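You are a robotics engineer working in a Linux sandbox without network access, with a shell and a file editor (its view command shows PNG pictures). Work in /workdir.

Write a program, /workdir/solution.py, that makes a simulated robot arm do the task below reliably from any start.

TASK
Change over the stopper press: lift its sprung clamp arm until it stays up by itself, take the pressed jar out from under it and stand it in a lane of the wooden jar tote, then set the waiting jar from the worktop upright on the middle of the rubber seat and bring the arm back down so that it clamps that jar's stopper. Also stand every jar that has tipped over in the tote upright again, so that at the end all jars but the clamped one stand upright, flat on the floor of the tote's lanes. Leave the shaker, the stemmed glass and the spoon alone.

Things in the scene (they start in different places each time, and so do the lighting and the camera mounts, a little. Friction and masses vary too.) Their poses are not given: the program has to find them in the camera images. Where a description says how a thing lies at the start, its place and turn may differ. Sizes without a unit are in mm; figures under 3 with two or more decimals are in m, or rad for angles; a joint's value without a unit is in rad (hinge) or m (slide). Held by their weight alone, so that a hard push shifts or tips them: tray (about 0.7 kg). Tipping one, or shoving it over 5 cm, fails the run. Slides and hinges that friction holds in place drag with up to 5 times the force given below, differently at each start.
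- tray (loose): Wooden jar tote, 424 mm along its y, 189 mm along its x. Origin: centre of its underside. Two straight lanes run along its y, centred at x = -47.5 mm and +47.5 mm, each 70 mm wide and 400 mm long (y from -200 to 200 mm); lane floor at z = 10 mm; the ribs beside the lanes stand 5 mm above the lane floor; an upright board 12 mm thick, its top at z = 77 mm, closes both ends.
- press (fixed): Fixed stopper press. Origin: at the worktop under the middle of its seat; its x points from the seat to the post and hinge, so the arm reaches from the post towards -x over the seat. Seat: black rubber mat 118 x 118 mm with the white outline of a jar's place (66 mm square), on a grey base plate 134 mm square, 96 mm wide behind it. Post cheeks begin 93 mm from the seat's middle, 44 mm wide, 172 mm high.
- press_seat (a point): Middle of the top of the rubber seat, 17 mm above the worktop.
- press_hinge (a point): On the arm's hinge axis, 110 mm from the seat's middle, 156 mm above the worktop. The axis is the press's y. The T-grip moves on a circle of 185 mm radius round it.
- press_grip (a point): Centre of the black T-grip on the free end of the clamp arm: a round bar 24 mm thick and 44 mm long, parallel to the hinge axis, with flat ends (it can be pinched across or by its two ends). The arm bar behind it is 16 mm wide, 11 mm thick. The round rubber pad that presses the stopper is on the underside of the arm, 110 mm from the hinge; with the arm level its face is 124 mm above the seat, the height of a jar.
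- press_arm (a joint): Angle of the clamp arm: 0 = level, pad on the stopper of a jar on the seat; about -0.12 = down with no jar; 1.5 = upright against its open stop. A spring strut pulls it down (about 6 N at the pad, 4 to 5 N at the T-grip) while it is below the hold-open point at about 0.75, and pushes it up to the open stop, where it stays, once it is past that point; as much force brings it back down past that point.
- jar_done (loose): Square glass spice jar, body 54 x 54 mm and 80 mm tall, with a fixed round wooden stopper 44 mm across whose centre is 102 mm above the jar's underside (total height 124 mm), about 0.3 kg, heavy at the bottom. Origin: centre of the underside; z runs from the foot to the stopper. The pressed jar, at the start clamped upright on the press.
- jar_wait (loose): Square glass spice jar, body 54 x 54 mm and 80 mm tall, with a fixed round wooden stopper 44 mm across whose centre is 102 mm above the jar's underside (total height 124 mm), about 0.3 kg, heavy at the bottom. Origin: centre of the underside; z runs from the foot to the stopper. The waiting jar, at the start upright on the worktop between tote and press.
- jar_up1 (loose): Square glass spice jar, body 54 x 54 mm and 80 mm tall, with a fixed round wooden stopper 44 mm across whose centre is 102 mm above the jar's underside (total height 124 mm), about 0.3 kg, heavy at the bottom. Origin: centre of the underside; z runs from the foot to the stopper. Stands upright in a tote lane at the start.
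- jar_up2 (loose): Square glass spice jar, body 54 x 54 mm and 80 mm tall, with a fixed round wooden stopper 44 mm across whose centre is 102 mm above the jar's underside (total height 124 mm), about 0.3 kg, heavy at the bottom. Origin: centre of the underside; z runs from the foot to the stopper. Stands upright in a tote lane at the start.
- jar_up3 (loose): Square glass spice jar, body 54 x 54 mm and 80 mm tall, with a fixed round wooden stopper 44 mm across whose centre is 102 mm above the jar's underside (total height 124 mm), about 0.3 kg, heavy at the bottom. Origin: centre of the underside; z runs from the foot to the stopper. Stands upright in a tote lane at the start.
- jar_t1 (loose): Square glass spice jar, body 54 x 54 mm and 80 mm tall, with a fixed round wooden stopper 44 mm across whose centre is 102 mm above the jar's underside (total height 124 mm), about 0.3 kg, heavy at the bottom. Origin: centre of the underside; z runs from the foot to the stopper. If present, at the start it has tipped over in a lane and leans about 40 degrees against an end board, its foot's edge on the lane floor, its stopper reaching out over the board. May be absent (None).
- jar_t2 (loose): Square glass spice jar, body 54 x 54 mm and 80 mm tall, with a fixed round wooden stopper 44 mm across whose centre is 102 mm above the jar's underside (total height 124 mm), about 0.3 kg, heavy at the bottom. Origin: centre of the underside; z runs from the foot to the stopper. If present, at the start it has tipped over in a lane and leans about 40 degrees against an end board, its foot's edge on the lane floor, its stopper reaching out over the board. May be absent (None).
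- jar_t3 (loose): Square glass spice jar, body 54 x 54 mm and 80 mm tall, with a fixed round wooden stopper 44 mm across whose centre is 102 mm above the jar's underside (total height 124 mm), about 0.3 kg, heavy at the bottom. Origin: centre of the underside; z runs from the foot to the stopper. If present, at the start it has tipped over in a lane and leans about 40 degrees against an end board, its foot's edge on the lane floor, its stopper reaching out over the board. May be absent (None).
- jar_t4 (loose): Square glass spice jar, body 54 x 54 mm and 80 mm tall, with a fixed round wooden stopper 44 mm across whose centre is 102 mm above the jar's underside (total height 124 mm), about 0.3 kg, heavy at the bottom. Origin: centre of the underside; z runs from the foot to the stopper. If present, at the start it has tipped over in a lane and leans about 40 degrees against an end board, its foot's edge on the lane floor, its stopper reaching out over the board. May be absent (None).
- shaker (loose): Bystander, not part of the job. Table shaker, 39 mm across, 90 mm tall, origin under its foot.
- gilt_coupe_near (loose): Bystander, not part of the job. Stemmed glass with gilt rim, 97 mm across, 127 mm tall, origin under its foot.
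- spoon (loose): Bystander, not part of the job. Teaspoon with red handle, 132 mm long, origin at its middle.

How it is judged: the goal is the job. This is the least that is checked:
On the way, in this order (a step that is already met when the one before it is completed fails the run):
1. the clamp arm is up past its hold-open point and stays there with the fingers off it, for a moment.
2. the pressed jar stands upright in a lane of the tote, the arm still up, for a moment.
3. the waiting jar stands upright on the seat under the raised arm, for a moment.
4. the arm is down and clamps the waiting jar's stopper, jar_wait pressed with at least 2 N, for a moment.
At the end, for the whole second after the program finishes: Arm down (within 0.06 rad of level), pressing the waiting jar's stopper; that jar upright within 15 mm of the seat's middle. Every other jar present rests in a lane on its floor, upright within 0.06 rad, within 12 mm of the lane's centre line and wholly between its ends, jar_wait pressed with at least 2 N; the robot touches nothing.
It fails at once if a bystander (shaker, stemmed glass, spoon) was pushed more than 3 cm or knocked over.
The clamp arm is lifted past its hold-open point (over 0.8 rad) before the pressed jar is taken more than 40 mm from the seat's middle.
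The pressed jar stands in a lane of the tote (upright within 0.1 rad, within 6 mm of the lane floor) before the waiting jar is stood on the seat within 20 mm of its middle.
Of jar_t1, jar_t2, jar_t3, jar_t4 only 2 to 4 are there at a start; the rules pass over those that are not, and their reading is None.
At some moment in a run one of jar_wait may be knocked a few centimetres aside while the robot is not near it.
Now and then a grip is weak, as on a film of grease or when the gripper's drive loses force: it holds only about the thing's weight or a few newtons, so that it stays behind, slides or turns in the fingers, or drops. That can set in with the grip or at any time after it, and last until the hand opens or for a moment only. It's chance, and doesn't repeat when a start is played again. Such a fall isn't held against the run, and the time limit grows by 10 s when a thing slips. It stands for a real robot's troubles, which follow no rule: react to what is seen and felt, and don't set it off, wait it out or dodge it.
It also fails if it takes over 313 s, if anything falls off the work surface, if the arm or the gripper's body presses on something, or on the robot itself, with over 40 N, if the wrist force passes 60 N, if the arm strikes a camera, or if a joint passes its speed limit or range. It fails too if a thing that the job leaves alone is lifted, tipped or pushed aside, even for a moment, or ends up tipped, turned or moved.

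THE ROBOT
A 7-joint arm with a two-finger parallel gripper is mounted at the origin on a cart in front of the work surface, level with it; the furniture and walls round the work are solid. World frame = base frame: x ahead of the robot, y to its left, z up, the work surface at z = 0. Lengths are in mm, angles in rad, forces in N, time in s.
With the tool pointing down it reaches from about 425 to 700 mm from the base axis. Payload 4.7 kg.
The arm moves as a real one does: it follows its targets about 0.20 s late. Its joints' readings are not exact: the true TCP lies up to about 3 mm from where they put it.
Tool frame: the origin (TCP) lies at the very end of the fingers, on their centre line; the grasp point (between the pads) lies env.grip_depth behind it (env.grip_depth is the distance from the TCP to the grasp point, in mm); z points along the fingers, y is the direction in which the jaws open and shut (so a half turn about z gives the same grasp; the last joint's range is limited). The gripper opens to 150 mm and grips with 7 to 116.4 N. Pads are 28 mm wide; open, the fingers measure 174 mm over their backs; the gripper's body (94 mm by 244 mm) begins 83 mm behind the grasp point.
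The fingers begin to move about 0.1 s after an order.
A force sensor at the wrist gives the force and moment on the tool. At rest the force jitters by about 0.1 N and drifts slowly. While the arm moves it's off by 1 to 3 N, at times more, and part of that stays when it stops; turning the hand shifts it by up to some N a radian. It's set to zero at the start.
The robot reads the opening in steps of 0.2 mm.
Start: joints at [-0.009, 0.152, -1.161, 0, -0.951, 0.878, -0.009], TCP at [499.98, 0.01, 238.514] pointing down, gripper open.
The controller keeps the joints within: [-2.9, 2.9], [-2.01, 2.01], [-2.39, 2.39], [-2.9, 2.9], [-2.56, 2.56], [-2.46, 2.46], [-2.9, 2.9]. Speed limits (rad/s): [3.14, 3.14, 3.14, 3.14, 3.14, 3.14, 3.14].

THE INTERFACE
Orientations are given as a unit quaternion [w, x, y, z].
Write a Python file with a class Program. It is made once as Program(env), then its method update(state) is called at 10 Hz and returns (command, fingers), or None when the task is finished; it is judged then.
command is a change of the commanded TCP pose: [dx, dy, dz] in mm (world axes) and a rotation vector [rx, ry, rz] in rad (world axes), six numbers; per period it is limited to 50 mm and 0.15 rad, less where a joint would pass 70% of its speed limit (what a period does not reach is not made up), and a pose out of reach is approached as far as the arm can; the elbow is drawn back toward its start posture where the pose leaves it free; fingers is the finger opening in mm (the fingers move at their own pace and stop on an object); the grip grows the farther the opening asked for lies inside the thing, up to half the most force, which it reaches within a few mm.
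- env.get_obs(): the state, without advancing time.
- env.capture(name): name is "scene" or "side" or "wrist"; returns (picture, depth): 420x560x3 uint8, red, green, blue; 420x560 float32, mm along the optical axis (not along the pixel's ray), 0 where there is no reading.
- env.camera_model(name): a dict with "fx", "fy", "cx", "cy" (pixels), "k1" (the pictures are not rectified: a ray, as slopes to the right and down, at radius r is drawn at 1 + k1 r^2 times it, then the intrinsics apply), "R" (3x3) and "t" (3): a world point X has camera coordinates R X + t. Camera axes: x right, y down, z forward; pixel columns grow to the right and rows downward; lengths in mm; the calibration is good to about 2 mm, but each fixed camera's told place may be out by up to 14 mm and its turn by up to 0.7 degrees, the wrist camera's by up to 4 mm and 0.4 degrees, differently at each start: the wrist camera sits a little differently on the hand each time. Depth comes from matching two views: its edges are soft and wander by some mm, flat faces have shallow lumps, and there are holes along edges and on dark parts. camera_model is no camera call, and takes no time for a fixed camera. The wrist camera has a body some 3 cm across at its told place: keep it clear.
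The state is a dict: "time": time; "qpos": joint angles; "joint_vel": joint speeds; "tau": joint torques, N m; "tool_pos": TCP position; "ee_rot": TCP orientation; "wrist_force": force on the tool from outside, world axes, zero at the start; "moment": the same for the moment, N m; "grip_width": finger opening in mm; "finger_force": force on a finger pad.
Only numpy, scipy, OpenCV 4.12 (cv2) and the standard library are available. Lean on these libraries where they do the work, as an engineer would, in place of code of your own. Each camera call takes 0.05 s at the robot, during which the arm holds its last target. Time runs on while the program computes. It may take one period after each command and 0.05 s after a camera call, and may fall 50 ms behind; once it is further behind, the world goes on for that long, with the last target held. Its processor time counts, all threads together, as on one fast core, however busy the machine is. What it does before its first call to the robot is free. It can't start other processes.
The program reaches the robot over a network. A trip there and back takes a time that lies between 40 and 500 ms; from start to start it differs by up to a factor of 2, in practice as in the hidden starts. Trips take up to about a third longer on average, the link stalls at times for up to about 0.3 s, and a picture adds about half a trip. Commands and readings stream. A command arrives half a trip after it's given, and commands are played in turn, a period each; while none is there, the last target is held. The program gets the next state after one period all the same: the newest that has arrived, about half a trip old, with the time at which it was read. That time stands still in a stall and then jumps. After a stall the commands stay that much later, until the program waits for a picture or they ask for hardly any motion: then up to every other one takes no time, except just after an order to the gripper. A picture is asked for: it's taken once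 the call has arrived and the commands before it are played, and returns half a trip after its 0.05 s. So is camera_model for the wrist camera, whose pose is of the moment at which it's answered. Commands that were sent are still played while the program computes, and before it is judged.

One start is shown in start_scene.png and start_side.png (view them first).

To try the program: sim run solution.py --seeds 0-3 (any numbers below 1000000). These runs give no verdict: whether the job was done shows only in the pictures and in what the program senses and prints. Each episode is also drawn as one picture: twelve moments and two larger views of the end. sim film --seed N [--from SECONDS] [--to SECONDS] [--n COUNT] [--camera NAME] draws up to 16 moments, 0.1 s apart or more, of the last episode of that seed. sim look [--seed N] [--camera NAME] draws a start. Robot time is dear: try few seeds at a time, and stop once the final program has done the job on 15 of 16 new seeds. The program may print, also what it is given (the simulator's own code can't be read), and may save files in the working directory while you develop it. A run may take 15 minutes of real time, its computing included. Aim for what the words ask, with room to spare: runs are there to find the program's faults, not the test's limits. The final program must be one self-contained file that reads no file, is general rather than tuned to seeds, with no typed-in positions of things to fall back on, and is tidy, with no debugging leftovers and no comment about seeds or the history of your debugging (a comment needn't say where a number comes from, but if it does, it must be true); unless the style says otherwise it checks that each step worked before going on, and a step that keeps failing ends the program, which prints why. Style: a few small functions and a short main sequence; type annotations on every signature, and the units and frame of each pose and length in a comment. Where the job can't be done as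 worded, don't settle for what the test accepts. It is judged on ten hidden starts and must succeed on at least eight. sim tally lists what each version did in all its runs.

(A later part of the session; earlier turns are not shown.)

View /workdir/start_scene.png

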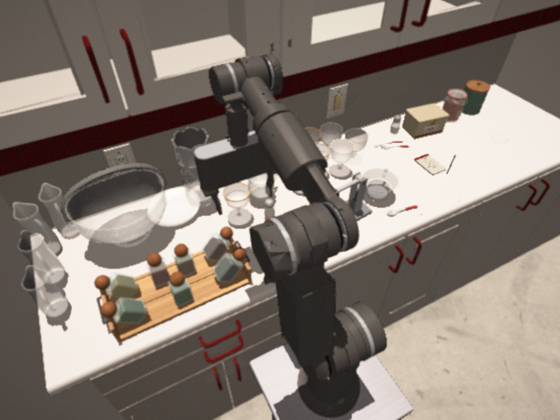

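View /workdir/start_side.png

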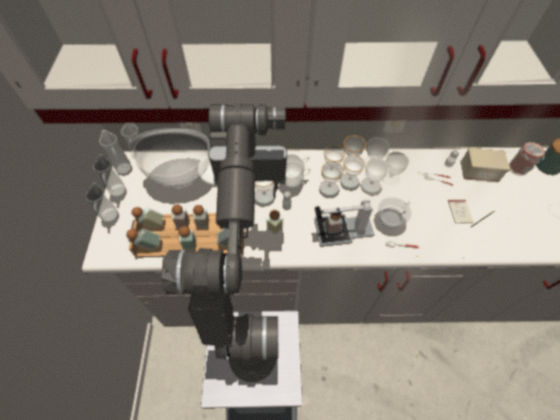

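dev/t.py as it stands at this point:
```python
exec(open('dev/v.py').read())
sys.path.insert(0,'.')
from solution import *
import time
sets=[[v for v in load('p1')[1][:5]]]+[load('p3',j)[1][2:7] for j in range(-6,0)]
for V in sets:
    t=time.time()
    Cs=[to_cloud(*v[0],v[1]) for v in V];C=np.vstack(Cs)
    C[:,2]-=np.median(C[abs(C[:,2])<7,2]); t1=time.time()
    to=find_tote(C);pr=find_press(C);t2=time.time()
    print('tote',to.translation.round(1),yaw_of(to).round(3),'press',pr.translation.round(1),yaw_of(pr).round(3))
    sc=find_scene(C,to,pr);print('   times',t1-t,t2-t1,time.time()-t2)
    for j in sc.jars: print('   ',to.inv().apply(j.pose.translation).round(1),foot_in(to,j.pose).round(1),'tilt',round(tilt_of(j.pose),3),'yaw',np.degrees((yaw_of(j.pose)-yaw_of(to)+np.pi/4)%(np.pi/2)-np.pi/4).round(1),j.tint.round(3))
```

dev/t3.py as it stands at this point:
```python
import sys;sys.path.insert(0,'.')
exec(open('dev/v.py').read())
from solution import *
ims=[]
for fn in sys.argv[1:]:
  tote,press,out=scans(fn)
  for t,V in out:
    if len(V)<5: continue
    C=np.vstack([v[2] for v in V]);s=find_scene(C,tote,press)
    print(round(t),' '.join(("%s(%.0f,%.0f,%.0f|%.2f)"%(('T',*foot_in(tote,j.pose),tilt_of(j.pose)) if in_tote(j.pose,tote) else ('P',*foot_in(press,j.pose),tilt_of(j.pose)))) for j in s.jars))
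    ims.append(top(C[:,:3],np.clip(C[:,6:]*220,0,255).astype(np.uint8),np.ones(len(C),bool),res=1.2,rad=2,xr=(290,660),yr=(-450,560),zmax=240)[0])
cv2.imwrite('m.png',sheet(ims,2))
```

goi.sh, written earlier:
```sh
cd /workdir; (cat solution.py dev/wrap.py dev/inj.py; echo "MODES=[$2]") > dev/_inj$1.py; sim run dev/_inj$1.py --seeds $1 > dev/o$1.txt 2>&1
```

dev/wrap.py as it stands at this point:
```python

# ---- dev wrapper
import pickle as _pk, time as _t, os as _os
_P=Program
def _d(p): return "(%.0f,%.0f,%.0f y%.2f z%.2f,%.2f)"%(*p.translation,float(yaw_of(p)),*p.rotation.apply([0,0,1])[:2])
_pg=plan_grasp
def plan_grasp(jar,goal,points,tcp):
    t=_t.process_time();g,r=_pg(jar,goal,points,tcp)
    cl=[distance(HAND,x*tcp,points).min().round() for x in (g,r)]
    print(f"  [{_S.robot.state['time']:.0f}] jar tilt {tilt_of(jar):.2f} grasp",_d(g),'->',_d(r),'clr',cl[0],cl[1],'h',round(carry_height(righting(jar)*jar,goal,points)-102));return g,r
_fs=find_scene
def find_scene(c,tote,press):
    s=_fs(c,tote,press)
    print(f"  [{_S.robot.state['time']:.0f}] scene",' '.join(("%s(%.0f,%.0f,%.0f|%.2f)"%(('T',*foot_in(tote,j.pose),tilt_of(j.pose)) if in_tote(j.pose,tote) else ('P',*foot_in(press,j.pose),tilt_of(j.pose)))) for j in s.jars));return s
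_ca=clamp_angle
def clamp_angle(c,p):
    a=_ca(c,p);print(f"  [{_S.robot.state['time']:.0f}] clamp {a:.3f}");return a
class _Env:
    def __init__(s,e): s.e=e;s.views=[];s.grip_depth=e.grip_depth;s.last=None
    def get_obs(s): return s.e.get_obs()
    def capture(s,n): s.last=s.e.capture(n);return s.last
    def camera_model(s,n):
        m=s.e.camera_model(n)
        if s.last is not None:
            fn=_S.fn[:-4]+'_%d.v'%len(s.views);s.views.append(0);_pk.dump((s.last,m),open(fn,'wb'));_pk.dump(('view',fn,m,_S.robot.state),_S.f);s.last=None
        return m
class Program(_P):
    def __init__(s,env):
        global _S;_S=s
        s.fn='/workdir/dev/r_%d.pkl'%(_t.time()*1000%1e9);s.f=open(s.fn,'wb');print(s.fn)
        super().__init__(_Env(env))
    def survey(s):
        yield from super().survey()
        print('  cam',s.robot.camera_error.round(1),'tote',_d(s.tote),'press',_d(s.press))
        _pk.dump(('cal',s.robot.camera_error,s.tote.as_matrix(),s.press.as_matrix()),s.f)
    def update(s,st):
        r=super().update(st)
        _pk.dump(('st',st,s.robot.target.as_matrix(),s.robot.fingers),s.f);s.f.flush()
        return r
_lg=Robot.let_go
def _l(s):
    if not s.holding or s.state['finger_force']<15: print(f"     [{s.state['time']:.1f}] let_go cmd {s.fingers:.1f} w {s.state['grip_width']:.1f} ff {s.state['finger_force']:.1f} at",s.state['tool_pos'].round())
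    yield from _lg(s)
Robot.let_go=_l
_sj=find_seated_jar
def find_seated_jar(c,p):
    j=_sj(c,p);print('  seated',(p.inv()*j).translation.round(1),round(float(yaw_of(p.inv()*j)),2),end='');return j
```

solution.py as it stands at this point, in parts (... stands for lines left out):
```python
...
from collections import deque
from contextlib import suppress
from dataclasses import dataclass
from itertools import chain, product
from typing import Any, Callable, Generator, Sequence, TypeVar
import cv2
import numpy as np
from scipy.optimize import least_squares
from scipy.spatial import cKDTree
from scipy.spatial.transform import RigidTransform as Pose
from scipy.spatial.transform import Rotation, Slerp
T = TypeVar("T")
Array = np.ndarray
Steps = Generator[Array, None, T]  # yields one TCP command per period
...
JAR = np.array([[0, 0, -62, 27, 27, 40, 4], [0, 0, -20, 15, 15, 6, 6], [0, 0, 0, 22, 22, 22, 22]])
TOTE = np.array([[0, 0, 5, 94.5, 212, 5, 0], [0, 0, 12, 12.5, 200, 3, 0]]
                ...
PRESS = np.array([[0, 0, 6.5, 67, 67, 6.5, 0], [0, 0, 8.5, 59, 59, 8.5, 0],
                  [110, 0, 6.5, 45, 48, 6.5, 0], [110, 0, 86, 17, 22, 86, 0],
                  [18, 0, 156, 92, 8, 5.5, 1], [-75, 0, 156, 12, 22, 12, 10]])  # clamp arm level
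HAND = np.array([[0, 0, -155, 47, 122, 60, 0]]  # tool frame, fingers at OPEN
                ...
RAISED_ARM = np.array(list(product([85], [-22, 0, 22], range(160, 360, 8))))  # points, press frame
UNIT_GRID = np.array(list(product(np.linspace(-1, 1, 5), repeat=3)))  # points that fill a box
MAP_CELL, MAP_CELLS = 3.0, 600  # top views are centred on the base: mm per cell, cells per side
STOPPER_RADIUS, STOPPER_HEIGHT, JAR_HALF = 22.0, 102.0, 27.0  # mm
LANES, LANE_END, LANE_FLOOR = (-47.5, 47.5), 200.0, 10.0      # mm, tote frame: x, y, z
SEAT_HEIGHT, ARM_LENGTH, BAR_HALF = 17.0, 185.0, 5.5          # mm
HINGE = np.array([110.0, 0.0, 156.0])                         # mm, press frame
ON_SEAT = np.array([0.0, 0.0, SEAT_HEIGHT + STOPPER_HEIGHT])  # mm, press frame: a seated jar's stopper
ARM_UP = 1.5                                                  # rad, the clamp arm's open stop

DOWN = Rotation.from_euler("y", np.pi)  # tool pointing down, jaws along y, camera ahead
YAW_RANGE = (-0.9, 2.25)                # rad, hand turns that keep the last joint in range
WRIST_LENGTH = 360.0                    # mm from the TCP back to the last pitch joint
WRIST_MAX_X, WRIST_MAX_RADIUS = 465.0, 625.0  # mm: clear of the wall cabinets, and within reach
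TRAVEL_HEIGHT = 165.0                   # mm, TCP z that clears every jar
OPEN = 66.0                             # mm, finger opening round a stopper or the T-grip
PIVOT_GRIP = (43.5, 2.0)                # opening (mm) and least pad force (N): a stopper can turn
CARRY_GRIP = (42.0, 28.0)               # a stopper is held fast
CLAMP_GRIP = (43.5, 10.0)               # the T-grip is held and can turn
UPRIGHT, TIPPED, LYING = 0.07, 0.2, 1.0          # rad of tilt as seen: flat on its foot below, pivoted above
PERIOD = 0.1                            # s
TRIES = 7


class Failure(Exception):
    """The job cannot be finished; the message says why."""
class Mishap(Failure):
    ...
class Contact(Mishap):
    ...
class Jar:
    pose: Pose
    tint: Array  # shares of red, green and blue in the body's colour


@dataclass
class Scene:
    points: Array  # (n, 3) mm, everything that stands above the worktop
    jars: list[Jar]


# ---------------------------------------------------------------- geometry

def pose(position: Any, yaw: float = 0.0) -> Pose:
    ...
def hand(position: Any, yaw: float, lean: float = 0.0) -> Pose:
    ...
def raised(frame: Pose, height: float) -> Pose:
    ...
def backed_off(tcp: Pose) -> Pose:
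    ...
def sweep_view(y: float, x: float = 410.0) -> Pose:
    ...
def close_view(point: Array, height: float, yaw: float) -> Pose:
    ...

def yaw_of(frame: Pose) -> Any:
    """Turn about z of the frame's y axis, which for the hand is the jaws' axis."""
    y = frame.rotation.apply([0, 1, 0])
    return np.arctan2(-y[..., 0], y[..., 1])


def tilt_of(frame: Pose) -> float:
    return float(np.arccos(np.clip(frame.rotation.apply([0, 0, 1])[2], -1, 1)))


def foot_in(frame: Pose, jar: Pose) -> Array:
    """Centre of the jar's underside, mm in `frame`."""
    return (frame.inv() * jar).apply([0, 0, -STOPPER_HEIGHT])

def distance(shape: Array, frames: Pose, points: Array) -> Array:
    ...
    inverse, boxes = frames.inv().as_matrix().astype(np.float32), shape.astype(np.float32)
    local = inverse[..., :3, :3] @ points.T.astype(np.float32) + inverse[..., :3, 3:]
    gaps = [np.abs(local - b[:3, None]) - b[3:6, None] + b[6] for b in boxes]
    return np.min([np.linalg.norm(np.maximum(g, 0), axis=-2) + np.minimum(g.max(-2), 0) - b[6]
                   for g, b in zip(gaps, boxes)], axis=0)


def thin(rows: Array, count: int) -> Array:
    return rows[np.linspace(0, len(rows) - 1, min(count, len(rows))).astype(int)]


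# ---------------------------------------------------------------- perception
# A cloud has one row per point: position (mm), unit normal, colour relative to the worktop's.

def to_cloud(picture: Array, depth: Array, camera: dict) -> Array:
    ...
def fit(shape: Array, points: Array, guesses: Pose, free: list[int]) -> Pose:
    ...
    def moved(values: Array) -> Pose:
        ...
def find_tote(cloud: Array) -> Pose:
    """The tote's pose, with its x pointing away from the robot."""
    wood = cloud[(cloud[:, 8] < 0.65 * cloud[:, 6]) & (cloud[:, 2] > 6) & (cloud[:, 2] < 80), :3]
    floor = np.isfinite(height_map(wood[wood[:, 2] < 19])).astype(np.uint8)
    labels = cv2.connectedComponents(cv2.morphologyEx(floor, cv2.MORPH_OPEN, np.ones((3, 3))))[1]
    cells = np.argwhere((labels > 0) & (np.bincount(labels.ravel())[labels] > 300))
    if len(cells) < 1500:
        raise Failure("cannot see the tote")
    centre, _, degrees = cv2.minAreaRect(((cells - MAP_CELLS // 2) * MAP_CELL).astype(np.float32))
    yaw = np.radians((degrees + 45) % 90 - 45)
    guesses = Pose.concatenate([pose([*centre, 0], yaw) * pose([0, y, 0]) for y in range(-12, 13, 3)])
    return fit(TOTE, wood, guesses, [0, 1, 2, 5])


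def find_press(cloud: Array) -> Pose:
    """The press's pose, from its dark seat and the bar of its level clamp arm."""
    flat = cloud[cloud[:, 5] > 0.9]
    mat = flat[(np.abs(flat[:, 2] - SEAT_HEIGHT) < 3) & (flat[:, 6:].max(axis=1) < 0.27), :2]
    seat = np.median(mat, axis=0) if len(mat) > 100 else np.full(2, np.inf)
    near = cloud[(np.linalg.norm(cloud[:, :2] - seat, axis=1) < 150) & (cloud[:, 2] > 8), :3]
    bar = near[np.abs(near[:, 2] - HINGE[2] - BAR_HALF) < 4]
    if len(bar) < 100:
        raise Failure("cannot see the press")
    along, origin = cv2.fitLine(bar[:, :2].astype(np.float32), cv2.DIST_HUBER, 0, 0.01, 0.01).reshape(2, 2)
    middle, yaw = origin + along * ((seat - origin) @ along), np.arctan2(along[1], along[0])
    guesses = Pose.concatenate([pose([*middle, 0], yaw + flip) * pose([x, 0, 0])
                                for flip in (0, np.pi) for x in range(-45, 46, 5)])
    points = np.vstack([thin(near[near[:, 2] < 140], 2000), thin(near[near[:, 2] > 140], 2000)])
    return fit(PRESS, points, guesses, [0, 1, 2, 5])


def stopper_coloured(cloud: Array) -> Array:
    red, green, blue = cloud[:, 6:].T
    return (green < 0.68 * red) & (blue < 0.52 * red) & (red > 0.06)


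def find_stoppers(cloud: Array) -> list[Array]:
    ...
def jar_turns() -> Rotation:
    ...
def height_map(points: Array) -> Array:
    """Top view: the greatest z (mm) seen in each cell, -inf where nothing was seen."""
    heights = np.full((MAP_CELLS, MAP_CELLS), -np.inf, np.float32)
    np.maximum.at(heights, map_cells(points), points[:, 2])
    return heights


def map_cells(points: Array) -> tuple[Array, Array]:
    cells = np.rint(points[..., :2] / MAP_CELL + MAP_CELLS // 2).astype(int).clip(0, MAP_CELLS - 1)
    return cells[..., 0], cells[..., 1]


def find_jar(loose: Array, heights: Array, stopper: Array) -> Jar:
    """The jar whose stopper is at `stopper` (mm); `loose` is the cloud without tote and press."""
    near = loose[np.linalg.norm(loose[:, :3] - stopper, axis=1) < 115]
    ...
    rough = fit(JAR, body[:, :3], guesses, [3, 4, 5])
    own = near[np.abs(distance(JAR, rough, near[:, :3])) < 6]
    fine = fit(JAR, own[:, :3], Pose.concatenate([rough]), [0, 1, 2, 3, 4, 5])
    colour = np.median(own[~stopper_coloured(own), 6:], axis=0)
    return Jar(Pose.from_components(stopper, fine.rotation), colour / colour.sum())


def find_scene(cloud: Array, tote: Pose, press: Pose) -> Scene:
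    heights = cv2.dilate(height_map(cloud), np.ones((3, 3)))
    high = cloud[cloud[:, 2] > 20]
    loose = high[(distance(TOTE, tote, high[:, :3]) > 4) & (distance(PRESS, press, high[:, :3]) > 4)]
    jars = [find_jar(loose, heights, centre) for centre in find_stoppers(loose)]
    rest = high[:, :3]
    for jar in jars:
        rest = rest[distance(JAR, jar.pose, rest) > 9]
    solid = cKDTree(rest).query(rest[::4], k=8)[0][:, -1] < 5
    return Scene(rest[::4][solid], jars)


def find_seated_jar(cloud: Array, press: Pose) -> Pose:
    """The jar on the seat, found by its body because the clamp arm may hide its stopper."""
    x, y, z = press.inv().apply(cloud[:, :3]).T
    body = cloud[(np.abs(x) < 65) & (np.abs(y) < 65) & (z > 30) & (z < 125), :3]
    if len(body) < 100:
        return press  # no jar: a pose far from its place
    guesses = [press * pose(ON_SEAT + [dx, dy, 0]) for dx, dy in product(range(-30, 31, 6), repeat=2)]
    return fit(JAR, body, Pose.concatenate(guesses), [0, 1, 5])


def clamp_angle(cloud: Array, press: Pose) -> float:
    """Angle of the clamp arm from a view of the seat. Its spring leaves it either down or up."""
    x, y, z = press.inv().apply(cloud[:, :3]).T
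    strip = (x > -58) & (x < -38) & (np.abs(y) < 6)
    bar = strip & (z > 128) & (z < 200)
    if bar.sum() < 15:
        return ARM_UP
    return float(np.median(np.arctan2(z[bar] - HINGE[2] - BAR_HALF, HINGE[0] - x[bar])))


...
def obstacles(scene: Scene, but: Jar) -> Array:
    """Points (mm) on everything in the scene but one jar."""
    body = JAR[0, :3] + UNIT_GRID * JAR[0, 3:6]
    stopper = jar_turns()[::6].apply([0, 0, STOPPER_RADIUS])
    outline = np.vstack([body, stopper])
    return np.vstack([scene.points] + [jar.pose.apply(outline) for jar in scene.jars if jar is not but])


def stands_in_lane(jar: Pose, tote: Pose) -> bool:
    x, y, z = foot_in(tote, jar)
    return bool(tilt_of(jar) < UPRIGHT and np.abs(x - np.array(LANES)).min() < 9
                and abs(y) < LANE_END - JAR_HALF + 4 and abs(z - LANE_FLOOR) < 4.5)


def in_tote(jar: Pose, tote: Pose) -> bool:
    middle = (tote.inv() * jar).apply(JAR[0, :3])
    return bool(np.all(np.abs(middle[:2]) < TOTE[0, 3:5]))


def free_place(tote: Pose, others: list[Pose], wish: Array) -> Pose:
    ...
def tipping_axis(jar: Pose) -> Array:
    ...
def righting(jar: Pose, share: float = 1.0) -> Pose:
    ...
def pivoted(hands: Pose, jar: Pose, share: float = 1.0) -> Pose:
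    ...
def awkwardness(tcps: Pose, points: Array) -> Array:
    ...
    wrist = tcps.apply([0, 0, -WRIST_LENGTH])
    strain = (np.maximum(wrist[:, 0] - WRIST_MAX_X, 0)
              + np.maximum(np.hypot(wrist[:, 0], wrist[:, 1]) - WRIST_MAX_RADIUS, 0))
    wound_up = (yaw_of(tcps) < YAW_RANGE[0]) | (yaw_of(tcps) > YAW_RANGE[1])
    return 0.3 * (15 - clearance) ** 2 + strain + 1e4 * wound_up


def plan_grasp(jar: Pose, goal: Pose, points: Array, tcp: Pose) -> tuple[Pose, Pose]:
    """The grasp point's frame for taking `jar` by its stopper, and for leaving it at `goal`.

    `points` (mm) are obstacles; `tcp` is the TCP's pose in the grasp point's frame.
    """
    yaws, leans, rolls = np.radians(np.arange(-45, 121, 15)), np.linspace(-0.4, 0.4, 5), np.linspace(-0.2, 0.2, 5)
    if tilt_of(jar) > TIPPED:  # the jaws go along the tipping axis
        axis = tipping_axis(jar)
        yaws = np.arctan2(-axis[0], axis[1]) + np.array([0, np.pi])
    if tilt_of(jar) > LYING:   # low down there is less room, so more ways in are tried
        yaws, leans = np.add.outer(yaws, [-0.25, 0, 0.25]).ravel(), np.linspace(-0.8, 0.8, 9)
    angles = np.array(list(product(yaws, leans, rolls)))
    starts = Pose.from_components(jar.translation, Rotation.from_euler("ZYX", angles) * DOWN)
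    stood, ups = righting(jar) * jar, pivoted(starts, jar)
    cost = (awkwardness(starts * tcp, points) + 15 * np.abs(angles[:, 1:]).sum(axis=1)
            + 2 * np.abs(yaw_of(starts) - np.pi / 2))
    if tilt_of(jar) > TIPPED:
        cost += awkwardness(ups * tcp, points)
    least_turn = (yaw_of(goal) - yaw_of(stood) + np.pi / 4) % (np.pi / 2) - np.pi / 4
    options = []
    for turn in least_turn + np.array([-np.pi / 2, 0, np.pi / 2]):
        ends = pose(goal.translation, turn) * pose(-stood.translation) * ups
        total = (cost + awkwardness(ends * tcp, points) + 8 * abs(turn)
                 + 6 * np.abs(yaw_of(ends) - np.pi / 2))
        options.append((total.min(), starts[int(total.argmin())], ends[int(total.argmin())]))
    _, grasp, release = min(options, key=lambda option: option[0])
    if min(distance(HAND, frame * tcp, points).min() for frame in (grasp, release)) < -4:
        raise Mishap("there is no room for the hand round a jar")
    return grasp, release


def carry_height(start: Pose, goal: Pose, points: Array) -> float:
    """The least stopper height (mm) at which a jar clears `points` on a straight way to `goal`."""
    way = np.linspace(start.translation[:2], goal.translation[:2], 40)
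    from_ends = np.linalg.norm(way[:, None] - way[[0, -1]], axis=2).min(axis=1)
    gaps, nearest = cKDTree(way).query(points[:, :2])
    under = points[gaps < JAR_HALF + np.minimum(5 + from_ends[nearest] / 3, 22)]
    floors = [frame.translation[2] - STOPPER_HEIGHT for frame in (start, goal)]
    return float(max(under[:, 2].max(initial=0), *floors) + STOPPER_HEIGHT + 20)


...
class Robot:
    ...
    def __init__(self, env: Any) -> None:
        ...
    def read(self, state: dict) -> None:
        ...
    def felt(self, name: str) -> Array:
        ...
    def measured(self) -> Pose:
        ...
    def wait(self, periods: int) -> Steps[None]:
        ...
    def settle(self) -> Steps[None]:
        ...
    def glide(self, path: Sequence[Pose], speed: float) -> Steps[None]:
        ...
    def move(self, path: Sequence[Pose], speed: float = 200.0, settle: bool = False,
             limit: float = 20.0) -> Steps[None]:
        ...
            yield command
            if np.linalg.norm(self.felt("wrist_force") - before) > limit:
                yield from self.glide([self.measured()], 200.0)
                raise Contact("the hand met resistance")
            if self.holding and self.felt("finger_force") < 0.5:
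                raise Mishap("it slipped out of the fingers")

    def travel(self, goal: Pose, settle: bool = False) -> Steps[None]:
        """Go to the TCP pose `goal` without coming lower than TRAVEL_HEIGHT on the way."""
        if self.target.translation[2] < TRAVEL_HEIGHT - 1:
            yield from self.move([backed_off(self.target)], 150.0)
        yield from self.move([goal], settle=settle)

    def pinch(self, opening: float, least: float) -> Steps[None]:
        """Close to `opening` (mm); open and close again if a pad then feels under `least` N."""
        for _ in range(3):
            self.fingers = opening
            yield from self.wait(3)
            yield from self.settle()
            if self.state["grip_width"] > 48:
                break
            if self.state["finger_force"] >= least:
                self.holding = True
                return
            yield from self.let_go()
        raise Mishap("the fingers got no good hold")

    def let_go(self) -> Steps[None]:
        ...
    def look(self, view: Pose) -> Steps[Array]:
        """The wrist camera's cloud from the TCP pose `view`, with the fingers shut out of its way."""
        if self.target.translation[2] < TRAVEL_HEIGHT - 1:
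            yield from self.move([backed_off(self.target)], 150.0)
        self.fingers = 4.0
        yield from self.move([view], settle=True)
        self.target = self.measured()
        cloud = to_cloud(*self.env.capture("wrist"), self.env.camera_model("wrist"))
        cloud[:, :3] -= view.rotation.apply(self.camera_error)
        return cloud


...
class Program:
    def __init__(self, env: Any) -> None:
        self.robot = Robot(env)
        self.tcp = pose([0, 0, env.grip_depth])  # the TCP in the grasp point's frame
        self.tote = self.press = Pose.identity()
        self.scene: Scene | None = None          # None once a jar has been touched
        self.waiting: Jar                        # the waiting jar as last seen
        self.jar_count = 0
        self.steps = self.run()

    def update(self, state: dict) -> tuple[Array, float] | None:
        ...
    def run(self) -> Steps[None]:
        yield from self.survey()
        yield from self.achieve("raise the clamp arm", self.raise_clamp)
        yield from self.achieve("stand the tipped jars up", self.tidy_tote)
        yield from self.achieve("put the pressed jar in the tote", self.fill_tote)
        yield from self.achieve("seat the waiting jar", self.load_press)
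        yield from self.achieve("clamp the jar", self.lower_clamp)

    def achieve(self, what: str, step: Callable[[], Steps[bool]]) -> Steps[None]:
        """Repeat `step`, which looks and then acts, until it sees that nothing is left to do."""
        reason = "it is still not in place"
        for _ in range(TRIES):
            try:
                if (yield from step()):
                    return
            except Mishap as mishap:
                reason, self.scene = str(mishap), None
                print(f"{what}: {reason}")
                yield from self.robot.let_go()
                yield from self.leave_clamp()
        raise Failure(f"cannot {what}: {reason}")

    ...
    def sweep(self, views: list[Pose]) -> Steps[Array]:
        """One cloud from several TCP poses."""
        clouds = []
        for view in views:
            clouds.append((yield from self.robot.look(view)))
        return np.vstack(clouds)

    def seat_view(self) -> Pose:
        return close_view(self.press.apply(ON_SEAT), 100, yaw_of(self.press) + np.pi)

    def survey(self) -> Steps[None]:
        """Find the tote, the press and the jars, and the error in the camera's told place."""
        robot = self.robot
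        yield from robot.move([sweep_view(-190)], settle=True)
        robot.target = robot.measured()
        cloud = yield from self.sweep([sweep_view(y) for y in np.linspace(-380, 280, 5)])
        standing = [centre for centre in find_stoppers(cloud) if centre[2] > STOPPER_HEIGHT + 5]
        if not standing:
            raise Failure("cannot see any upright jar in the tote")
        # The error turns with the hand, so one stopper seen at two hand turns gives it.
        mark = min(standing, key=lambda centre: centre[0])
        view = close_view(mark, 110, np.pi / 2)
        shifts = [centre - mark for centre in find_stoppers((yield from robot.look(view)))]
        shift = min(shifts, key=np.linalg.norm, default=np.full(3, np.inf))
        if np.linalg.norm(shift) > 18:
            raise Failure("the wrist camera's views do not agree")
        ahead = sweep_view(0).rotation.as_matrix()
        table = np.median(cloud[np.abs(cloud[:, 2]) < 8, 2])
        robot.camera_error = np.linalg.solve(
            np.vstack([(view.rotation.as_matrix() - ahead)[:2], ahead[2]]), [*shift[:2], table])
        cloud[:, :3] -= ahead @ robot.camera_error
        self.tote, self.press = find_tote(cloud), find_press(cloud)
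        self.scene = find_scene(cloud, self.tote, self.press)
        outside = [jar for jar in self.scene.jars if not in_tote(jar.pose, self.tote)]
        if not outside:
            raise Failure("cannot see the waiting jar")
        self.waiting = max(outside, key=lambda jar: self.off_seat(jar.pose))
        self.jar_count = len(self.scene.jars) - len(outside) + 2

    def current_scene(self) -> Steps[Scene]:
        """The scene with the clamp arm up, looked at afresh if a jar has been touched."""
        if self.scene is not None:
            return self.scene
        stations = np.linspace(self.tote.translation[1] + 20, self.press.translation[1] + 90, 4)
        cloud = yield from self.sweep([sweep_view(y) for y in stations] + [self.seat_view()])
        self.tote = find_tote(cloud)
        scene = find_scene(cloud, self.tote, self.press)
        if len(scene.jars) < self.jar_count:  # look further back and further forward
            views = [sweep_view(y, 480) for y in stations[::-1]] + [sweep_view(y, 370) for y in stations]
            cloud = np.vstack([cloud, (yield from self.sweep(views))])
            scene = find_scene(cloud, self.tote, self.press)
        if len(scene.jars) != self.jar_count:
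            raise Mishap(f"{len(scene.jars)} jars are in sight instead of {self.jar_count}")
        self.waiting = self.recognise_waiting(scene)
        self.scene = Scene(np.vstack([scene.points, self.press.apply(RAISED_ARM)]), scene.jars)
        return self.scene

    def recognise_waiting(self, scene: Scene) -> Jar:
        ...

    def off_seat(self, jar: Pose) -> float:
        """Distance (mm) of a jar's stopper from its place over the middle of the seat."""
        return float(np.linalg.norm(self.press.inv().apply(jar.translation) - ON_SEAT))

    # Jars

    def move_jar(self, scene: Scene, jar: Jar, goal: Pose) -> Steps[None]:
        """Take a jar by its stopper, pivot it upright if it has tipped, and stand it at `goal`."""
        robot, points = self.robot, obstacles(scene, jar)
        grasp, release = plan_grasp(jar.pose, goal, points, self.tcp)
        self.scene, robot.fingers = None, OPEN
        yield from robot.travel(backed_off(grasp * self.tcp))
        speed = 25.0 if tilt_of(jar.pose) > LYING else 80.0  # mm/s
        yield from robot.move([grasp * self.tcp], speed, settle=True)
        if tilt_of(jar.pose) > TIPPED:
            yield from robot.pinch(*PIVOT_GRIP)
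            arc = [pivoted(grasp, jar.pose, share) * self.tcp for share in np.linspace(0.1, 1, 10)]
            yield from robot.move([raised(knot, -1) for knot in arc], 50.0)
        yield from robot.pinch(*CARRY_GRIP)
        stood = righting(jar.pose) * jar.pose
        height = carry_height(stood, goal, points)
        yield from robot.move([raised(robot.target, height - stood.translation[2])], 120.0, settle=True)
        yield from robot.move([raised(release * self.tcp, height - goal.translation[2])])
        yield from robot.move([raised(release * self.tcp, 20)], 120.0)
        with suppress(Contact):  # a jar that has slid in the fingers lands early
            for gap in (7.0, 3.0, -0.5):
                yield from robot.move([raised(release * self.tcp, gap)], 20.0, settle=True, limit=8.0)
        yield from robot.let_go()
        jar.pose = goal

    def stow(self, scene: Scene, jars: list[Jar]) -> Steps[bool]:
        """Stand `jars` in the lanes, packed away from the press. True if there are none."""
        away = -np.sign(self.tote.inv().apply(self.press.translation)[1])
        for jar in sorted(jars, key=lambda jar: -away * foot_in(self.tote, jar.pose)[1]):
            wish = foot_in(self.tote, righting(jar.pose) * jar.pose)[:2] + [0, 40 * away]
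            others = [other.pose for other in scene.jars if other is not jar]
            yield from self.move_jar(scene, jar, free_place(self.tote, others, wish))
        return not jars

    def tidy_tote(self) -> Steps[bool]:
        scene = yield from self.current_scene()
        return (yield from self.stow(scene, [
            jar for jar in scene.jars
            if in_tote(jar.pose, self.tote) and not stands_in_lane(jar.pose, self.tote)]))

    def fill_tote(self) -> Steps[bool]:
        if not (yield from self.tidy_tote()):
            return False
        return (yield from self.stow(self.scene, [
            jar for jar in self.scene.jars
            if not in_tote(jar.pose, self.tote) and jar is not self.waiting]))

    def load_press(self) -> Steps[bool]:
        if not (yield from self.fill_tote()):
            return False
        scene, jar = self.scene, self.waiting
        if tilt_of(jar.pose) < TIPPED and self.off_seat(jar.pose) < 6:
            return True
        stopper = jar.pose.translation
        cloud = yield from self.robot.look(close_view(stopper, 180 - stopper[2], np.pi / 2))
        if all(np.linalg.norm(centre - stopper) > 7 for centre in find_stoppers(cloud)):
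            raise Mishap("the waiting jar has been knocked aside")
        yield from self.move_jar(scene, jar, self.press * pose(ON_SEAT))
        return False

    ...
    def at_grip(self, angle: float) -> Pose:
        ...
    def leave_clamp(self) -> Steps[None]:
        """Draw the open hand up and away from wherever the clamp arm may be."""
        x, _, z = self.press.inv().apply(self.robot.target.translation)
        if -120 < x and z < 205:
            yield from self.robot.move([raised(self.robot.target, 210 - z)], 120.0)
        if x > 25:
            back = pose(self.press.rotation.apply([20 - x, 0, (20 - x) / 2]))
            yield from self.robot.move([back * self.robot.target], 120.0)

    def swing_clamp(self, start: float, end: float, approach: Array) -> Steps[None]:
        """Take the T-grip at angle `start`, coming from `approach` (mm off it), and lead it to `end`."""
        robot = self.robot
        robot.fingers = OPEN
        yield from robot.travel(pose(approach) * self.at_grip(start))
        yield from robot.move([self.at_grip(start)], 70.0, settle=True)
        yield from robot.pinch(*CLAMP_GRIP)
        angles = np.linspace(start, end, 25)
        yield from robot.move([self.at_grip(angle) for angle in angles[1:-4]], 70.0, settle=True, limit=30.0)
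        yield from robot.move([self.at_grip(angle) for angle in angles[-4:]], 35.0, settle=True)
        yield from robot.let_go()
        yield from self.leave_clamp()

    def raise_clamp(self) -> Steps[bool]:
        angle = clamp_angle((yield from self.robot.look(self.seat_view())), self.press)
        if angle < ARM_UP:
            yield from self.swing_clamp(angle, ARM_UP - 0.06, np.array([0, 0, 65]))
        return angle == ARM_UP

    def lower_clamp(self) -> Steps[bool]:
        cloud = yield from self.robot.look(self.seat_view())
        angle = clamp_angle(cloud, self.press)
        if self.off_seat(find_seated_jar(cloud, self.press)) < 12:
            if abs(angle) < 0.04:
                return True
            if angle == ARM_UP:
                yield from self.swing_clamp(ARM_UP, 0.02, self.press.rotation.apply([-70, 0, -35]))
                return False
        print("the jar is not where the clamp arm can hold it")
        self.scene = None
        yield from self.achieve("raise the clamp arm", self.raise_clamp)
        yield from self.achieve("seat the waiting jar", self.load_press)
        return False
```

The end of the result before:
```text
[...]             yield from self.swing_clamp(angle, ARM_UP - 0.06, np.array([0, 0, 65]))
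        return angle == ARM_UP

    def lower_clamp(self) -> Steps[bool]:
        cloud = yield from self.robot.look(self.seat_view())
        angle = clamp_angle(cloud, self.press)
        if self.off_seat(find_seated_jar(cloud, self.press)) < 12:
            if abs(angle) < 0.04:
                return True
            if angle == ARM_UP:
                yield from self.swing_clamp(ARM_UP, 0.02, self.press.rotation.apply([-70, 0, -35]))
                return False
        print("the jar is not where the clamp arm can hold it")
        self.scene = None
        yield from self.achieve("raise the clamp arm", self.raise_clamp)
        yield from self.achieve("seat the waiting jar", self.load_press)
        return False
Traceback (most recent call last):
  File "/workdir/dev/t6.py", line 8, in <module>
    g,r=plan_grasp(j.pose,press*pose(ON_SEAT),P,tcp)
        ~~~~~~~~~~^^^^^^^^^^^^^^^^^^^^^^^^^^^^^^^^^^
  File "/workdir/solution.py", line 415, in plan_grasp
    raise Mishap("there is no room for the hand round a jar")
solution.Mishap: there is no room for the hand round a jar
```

```bash
cd /workdir; python3 - <<'E'
s=open('solution.py').read()
def rep(a,b):
    global s
    assert s.count(a)==1,(a,s.count(a));s=s.replace(a,b)
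def span(a,b,new):
    global s
    i=s.index(a);j=s.index(b,i);s=s[:i]+new+s[j:]
span("UPRIGHT, TIPPED, LYING =","PERIOD =","UPRIGHT, TIPPED, LYING = 0.07, 0.2, 1.0  # rad, a jar's tilt: flat on its foot, leaning, lying\n")
rep("TRIES = 7\n","TRIES = 7                               # looks per step before giving up\n")
rep("(n, 3) mm, everything that stands above the worktop","(n, 3) mm, what stands above the worktop besides the jars")
rep("(green < 0.68 * red) & (blue < 0.52 * red)","(green < 0.73 * red) & (blue < 0.56 * red)")
rep('''    mat = flat[(np.abs(flat[:, 2] - SEAT_HEIGHT) < 3) & (flat[:, 6:].max(axis=1) < 0.27), :2]
''','''    dark = (flat[:, 6] < 0.4) & (flat[:, 8] > 0.7 * flat[:, 6])
    mat = flat[dark & (np.abs(flat[:, 2] - SEAT_HEIGHT) < 3), :2]
''')
rep('Failure("cannot see the tote")','Mishap("the tote is not in sight")')
rep('Failure("cannot see the press")','Mishap("the press is not in sight")')
rep('''    along, origin = cv2.fitLine(bar[:, :2].astype(np.float32), cv2.DIST_HUBER, 0, 0.01, 0.01).reshape(2, 2)
''','''    line = cv2.fitLine(bar[:, :2].astype(np.float32), cv2.DIST_HUBER, 0, 0.01, 0.01)
    along, origin = line.reshape(2, 2)
''')
rep('''def map_cells(points: Array) -> tuple[Array, Array]:
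''','''def map_cells(points: Array) -> tuple[Array, Array]:
    """Row and column in a top view of each of `points` (mm)."""
''')
rep('''def tilt_of(frame: Pose) -> float:
''','''def tilt_of(frame: Pose) -> float:
    """Angle (rad) between the frame's z and the vertical."""
''')
rep('''def thin(rows: Array, count: int) -> Array:
''','''def thin(rows: Array, count: int) -> Array:
    """At most `count` of `rows`, evenly spread."""
''')
rep('''press: Pose) -> Scene:
    heights''','''press: Pose) -> Scene:
    """The jars in a cloud, and the other solid things as points (mm)."""
    heights''')
rep('''def stands_in_lane(jar: Pose, tote: Pose) -> bool:
    x, y, z = foot_in(tote, jar)
''','''def stands_in_lane(jar: Pose, tote: Pose) -> bool:
    """Whether the jar is upright and flat on a lane's floor."""
    x, y, z = foot_in(tote, jar)  # mm, tote frame
''')
rep("    middle = (tote.inv() * jar).apply(JAR[0, :3])\n",'    """Whether the jar is over the tote, however it lies."""\n    middle = (tote.inv() * jar).apply(JAR[0, :3])  # mm, tote frame\n')
s=s.replace("    x, y, z = press.inv().apply(cloud[:, :3]).T\n","    x, y, z = press.inv().apply(cloud[:, :3]).T  # mm, press frame\n")
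rep("    x, _, z = self.press.inv().apply(self.robot.target.translation)\n","    x, _, z = self.press.inv().apply(self.robot.target.translation)  # mm, press frame\n")
span("def plan_grasp(","def carry_height(",'''def grasp_angles(jar: Pose) -> Array:
    """Rows of yaw, lean and roll (rad) with which the hand may take a jar's stopper."""
    yaws, leans = np.radians(np.arange(-45, 121, 15)), np.linspace(-0.4, 0.4, 5)
    if tilt_of(jar) > TIPPED:  # the jaws go along the tipping axis
        axis = tipping_axis(jar)
        yaws = np.arctan2(-axis[0], axis[1]) + np.array([0, np.pi])
    if tilt_of(jar) > LYING:   # low down there is less room, so more ways in are tried
        yaws, leans = np.add.outer(yaws, [-0.25, 0, 0.25]).ravel(), np.linspace(-0.8, 0.8, 9)
    return np.array(list(product(yaws, leans, np.linspace(-0.2, 0.2, 5))))


def plan_grasp(jar: Pose, goal: Pose, points: Array, tcp: Pose) -> tuple[Pose, Pose]:
    """The grasp point's frame for taking `jar` by its stopper, and for leaving it at `goal`.

    `points` (mm) are obstacles; `tcp` is the TCP's pose in the grasp point's frame.
    """
    angles = grasp_angles(jar)
    starts = Pose.from_components(jar.translation, Rotation.from_euler("ZYX", angles) * DOWN)
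    stood, ups = righting(jar) * jar, pivoted(starts, jar)
    cost = (awkwardness(starts * tcp, points) + 15 * np.abs(angles[:, 1:]).sum(axis=1)
            + 2 * np.abs(yaw_of(starts) - np.pi / 2))
    if tilt_of(jar) > TIPPED:
        cost += awkwardness(ups * tcp, points)
    least_turn = (yaw_of(goal) - yaw_of(stood) + np.pi / 4) % (np.pi / 2) - np.pi / 4
    options = []
    for turn in least_turn + np.array([-np.pi / 2, 0, np.pi / 2]):  # the jar is square
        ends = pose(goal.translation, turn) * pose(-stood.translation) * ups
        total = (cost + awkwardness(ends * tcp, points) + 8 * abs(turn)
                 + 6 * np.abs(yaw_of(ends) - np.pi / 2))
        options.append((total.min(), starts[int(total.argmin())], ends[int(total.argmin())]))
    _, grasp, release = min(options, key=lambda option: option[0])
    if min(distance(HAND, frame * tcp, points).min() for frame in (grasp, release)) < -4:
        raise Mishap("there is no room for the hand round a jar")
    return grasp, release


''')
span("    def travel(","    def pinch(",'''    def rise(self) -> Steps[None]:
        """Draw the hand back to TRAVEL_HEIGHT if it is lower."""
        if self.target.translation[2] < TRAVEL_HEIGHT - 1:
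            yield from self.move([backed_off(self.target)], 150.0)

    def reach(self, hover: Pose, goal: Pose, speed: float) -> Steps[None]:
        """Take the open hand to the TCP pose `hover`, and on to `goal` at `speed` (mm/s)."""
        self.fingers = OPEN
        yield from self.rise()
        yield from self.move([hover])
        yield from self.move([goal], speed, settle=True)

    def set_down(self, goal: Pose) -> Steps[None]:
        """Lower the held jar to the TCP pose `goal`, or until it lands, and let go."""
        yield from self.move([raised(goal, 20)], 120.0)
        with suppress(Contact):  # a jar that has slid in the fingers lands early
            for gap in (7.0, 3.0, -0.5):  # mm
                yield from self.move([raised(goal, gap)], 20.0, settle=True, limit=8.0)
        yield from self.let_go()

''')
rep('''        if self.target.translation[2] < TRAVEL_HEIGHT - 1:
            yield from self.move([backed_off(self.target)], 150.0)
        self.fingers = 4.0
''','''        yield from self.rise()
        self.fingers = SHUT
''')
rep("OPEN = 66.0                             # mm, finger opening round a stopper or the T-grip","OPEN, SHUT = 66.0, 4.0                  # mm, finger openings: round a stopper or the T-grip; empty")
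span("        self.tote = self.press = Pose.identity()","        self.steps = ",'''        self.tote: Pose | None = None
        self.press: Pose | None = None
        self.scene: Scene | None = None          # None once a jar has been touched
        self.waiting: Jar | None = None          # the waiting jar as last seen
        self.jar_count = 0
''')
rep("        yield from self.survey()\n",'        yield from self.achieve("find the things", self.survey)\n')
rep("                yield from self.leave_clamp()\n        raise","                if self.press is not None:\n                    yield from self.leave_clamp()\n        raise")
rep('''    def seat_view(self) -> Pose:
''','''    def seat_view(self) -> Pose:
        """TCP pose that shows the seat, with the hand side-on to the clamp arm."""
''')
span("    def survey(","    def current_scene(",'''    def calibrate(self, cloud: Array) -> Steps[Array]:
        """The error (mm, tool frame) in the camera's told place, given a sweep's `cloud`.

        The error turns with the hand, so one stopper seen again at a quarter turn reveals it.
        """
        table = np.median(cloud[np.abs(cloud[:, 2]) < 9, 2])  # mm, the worktop's z as seen
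        standing = [centre for centre in find_stoppers(cloud)
                    if abs(centre[2] - table - LANE_FLOOR - STOPPER_HEIGHT) < 5]
        if not standing:
            raise Mishap("no upright jar is in sight in the tote")
        mark = min(standing, key=lambda centre: centre[0])
        view = close_view(mark, 110, np.pi / 2)
        shifts = [centre - mark for centre in find_stoppers((yield from self.robot.look(view)))]
        shift = min(shifts, key=np.linalg.norm, default=np.full(3, np.inf))
        if np.linalg.norm(shift) > 18:
            raise Mishap("the wrist camera's views do not agree")
        ahead, turned = sweep_view(0).rotation.as_matrix(), view.rotation.as_matrix()
        return np.linalg.solve(np.vstack([(turned - ahead)[:2], ahead[2]]), [*shift[:2], table])

    def survey(self) -> Steps[bool]:
        """Sweep the worktop for the tote, the press and the jars."""
        robot = self.robot
        yield from robot.move([sweep_view(-190)], settle=True)
        robot.target = robot.measured()  # the readings at the start are not the commanded pose
        cloud = yield from self.sweep([sweep_view(y) for y in np.linspace(-380, 280, 5)])
        error = yield from self.calibrate(cloud)
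        robot.camera_error += error
        cloud[:, :3] -= sweep_view(0).rotation.apply(error)
        self.tote, self.press = find_tote(cloud), find_press(cloud)
        self.scene = find_scene(cloud, self.tote, self.press)
        outside = [jar for jar in self.scene.jars if not in_tote(jar.pose, self.tote)]
        self.waiting = max(outside, key=lambda jar: self.off_seat(jar.pose), default=None)
        if self.waiting is None or self.off_seat(self.waiting.pose) < 2 * JAR_HALF:
            raise Mishap("the waiting jar is not in sight")
        self.jar_count = len(self.scene.jars) - len(outside) + 2
        return True

''')
span("    def move_jar(","    def stow(",'''    def take_jar(self, jar: Pose, grasp: Pose) -> Steps[None]:
        """Grip a jar's stopper at the grasp point's frame `grasp`, pivoting it upright first."""
        robot, tcp = self.robot, grasp * self.tcp
        yield from robot.reach(backed_off(tcp), tcp, 25.0 if tilt_of(jar) > LYING else 80.0)
        if tilt_of(jar) > TIPPED:
            yield from robot.pinch(*PIVOT_GRIP)
            arc = [pivoted(grasp, jar, share) * self.tcp for share in np.linspace(0.1, 1, 10)]
            yield from robot.move([raised(knot, -1) for knot in arc], 50.0)  # 1 mm keeps the foot down
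        yield from robot.pinch(*CARRY_GRIP)

    def move_jar(self, scene: Scene, jar: Jar, goal: Pose) -> Steps[None]:
        """Stand a jar at the pose `goal`, carrying it no higher than the way there needs."""
        robot, points = self.robot, obstacles(scene, jar)
        grasp, release = plan_grasp(jar.pose, goal, points, self.tcp)
        stood = righting(jar.pose) * jar.pose
        height = carry_height(stood, goal, points)
        self.scene = None
        yield from self.take_jar(jar.pose, grasp)
        yield from robot.move([raised(robot.target, height - stood.translation[2])], 120.0, settle=True)
        yield from robot.move([raised(release * self.tcp, height - goal.translation[2])])
        yield from robot.set_down(release * self.tcp)
        jar.pose = goal

''')
rep("[:2] + [0, 40 * away]","[:2] + [0, 40 * away]  # mm")
rep("    def tidy_tote(self) -> Steps[bool]:\n",'    def tidy_tote(self) -> Steps[bool]:\n        """Stand up whatever in the tote is not flat in a lane."""\n')
rep("    def fill_tote(self) -> Steps[bool]:\n",'    def fill_tote(self) -> Steps[bool]:\n        """With the tote tidy, bring in every jar but the waiting one."""\n')
rep("    def load_press(self) -> Steps[bool]:\n",'    def load_press(self) -> Steps[bool]:\n        """With all other jars in their lanes, stand the waiting one on the seat."""\n')
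rep("    def raise_clamp(self) -> Steps[bool]:\n",'    def raise_clamp(self) -> Steps[bool]:\n        """Lead the clamp arm up to its open stop."""\n')
rep("    def lower_clamp(self) -> Steps[bool]:\n",'    def lower_clamp(self) -> Steps[bool]:\n        """Lead the clamp arm down until it rests level on the seated jar\'s stopper."""\n')
rep('''        robot.fingers = OPEN
        yield from robot.travel(pose(approach) * self.at_grip(start))
        yield from robot.move([self.at_grip(start)], 70.0, settle=True)
        yield from robot.pinch(*CLAMP_GRIP)
        angles = np.linspace(start, end, 25)
        yield from robot.move([self.at_grip(angle) for angle in angles[1:-4]], 70.0, settle=True, limit=30.0)
        yield from robot.move([self.at_grip(angle) for angle in angles[-4:]], 35.0, settle=True)
''','''        arc = [self.at_grip(angle) for angle in np.linspace(start, end, 25)]
        yield from robot.reach(pose(approach) * arc[0], arc[0], 70.0)
        yield from robot.pinch(*CLAMP_GRIP)
        yield from robot.move(arc[1:-4], 70.0, settle=True, limit=30.0)
        yield from robot.move(arc[-4:], 35.0, settle=True)
''')
rep("coming from `approach` (mm off it), and lead it to `end`.","coming from `approach` (mm off it), and lead it to `end`.")
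open('solution.py','w').write(s)
w=open('dev/wrap.py').read()
w=w.replace("        _pk.dump(('cal',s.robot.camera_error,s.tote.as_matrix(),s.press.as_matrix()),s.f)\n","        _pk.dump(('cal',s.robot.camera_error,s.tote.as_matrix(),s.press.as_matrix()),s.f)\n        return True\n")
open('dev/wrap.py','w').write(w)
E
awk 'length>106{print FILENAME": "FNR" "length}' solution.py; wc -l solution.py
OMP_NUM_THREADS=1 python3 dev/t.py | grep -v times | awk '/^tote/{if(l)print l,n;l=$0;n=0;next}{n++}END{print l,n}'; python3 dev/t3.py 217697844 217975061 218198880 | cut -c1-200| head -14;  sh dev/goi.sh 16 "('down',)"; cut -c1-200 dev/o16.txt
```

```text
803 solution.py
tote [474.  284.8   0.7] 0.095 press [ 416.9 -268.2    0.6] -1.541 8
tote [460.3 159.9   0.7] -0.084 press [ 444.  -256.7    0.5] -1.672 6
tote [476.7 179.4   1.1] 0.022 press [ 418.4 -237.7    0.6] -1.647 7
tote [469.9 204.8   0.9] -0.077 press [ 4.077e+02 -2.830e+02  4.000e-01] -1.64 6
tote [4.813e+02 2.649e+02 1.000e-01] -0.047 press [ 4.471e+02 -2.708e+02  1.000e-01] -1.701 6
tote [468.3 193.2   1.1] -0.018 press [ 4.372e+02 -2.711e+02  2.000e-01] -1.576 7
tote [467.5 204.8   0.7] -0.052 press [ 446.  -306.9    0.9] -1.375 8
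12 T(50,-124,29|0.83) P(-239,56,-0|0.01) T(50,-43,9|0.01) T(-46,-123,30|0.84) T(53,42,9|0.02) T(-51,-1,10|0.02) T(49,121,28|0.82) T(-52,125,27|0.73)
43 T(50,-125,29|0.83) T(-42,-124,30|0.82) T(51,-42,9|0.02) T(53,42,9|0.02) P(1,-6,18|0.03) T(-50,-2,10|0.00) P(-204,22,1|0.04) T(-46,124,27|0.73) T(49,120,28|0.82) P(-237,54,-1|0.02)
56 T(50,-124,28|0.82) T(52,-43,9|0.02) T(-42,-124,30|0.82) T(54,42,9|0.02) P(-198,22,0|0.02) P(1,-5,17|0.03) T(-51,-2,10|0.01) T(49,121,28|0.82) T(-48,125,27|0.72)
123 T(48,-115,9|0.02) T(51,-43,9|0.01) T(53,42,9|0.01) T(-48,-78,10|0.02) P(-198,22,0|0.02) P(0,-6,18|0.02) T(-49,154,10|0.01) T(-52,-2,10|0.02) T(47,152,9|0.00)
143 T(48,-115,9|0.02) T(51,-42,9|0.01) T(-48,-79,10|0.01) T(53,42,9|0.02) P(-292,-8,28|1.58) P(-179,34,0|0.02) T(-51,-3,10|0.01) T(-49,154,10|0.01) T(47,152,9|0.01)
179 T(51,-42,9|0.02) T(48,-115,9|0.02) T(-49,-155,10|0.02) T(-47,-79,10|0.01) T(53,42,9|0.02) P(-179,34,0|0.02) T(-49,155,9|0.01) T(-51,-2,10|0.01) T(46,152,8|0.01)
205 T(48,-116,9|0.01) T(51,-42,9|0.03) T(-48,-155,10|0.02) T(-49,-79,10|0.01) T(53,42,9|0.02) T(-51,-3,10|0.02) P(2,-4,17|0.03) T(-48,154,9|0.01) T(47,153,9|0.02)
12 T(46,-34,9|0.01) T(53,-127,26|0.76) T(52,40,8|0.02) T(-51,2,10|0.03) T(50,124,27|0.74) P(-134,2,-0|0.03) T(-51,124,27|0.74)
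87 T(49,-106,8|0.02) T(46,-35,8|0.01) T(51,41,9|0.02) T(-51,2,9|0.02) P(-125,-45,-0|0.02) P(3,-7,16|0.03) T(47,154,9|0.01) T(-50,153,9|0.03)
107 T(49,-106,8|0.02) T(46,-36,8|0.01) T(51,41,9|0.02) T(-49,2,9|0.02) P(-160,111,-2|0.00) P(-135,-51,0|0.01) T(48,154,9|0.02) T(-50,154,10|0.03)
131 T(50,-106,8|0.02) T(51,42,9|0.03) T(-50,-154,9|0.03) T(46,-35,8|0.01) T(-51,2,9|0.02) P(-136,-51,0|0.01) T(47,153,9|0.00) T(-51,153,10|0.03)
156 T(49,-106,8|0.02) T(-49,-154,9|0.02) T(46,-35,8|0.01) T(52,41,9|0.02) T(-49,2,10|0.03) P(1,-4,16|0.02) T(48,154,9|0.01) T(-50,153,10|0.03)
12 T(49,-35,9|0.00) T(52,-125,27|0.75) P(-219,39,-0|0.02) T(48,40,8|0.01) T(-46,6,10|0.02) T(51,125,26|0.74)
72 T(46,-101,9|0.01) T(50,-34,9|0.01) T(49,40,9|0.00) T(-48,6,9|0.03) P(-216,41,-0|0.02) P(2,-1,17|0.01) T(47,154,8|0.01)
seed 16: ran (149.47 s, 1.17 s of it while the program computed)
  peaks (forces smoothed over 0.04 s; joint_speed as a share of its limit): {'wrist_N': 13.91, 'joint_speed': 0.51}
  printed:
    /workdir/dev/r_218904089.pkl
      [15] scene T(52,-43,8|0.01) P(-158,73,-0|0.00) T(47,38,8|0.01) T(-47,-5,9|0.01) T(52,124,25|0.72) T(-42,123,27|0.75)
      cam [ 3.3  1.  -4.4] tote (467,262,0 y-0.03 z0.00,0.00) press (416,-239,0 y-1.37 z0.00,0.00)
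      [18] clamp -0.005
      [33] clamp 1.500
      [33] jar tilt 0.72 grasp (523,452,102 y1.53 z0.20,0.19) -> (519,415,112 y1.39 z0.15,0.18) clr 8.0 21.0 h 30
      [48] jar tilt 0.75 grasp (427,456,102 y1.59 z-0.00,0.00) -> (424,417,112 y1.56 z-0.00,0.00) clr 12.0 25.0 h 30
      [72] scene T(51,-43,8|0.01) T(47,37,8|0.01) T(-47,-5,9|0.01) P(-158,73,-0|0.00) P(-4,1,16|0.02) T(-50,153,8|0.02) T(47,154,8|0.01)
      [72] jar tilt 0.02 grasp (418,-234,119 y1.83 z-0.00,0.00) -> (415,109,112 y1.56 z0.00,0.00) clr 40.0 39.0 h 144
      [97] scene T(52,-44,9|0.02) T(-49,-154,10|0.01) T(47,37,8|0.01) P(-158,72,-0|0.01) T(-47,-6,9|0.01) T(-50,153,9|0.03) T(47,154,8|0.01)
      [99] jar tilt 0.01 grasp (455,-69,102 y2.09 z-0.00,0.00) -> (416,-239,119 y1.58 z-0.00,0.00) clr 80.0 32.0 h 37
      [122] scene T(52,-43,8|0.01) T(-48,-153,10|0.01) T(-47,-4,9|0.01) T(48,37,8|0.01) T(-49,153,9|0.02) T(47,155,8|0.00) P(1,-1,16|0.01)
      [124] clamp 1.500
      seated [  2.6   3.  119. ] -0.03INJECT down 129.8
    clamp the jar: it slipped out of the fingers
         [130.4] let_go cmd 43.5 w 48.0 ff 0.0 at [ 411. -242.  285.]
      [133] clamp 1.500
      seated [  2.5   2.2 119. ] -0.04  [148] clamp -0.004
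      seated [  3.9   1.7 119. ] -0.07done
seed 16 drawn, picture: /workdir/pics/film_36_16.png
1 run
```

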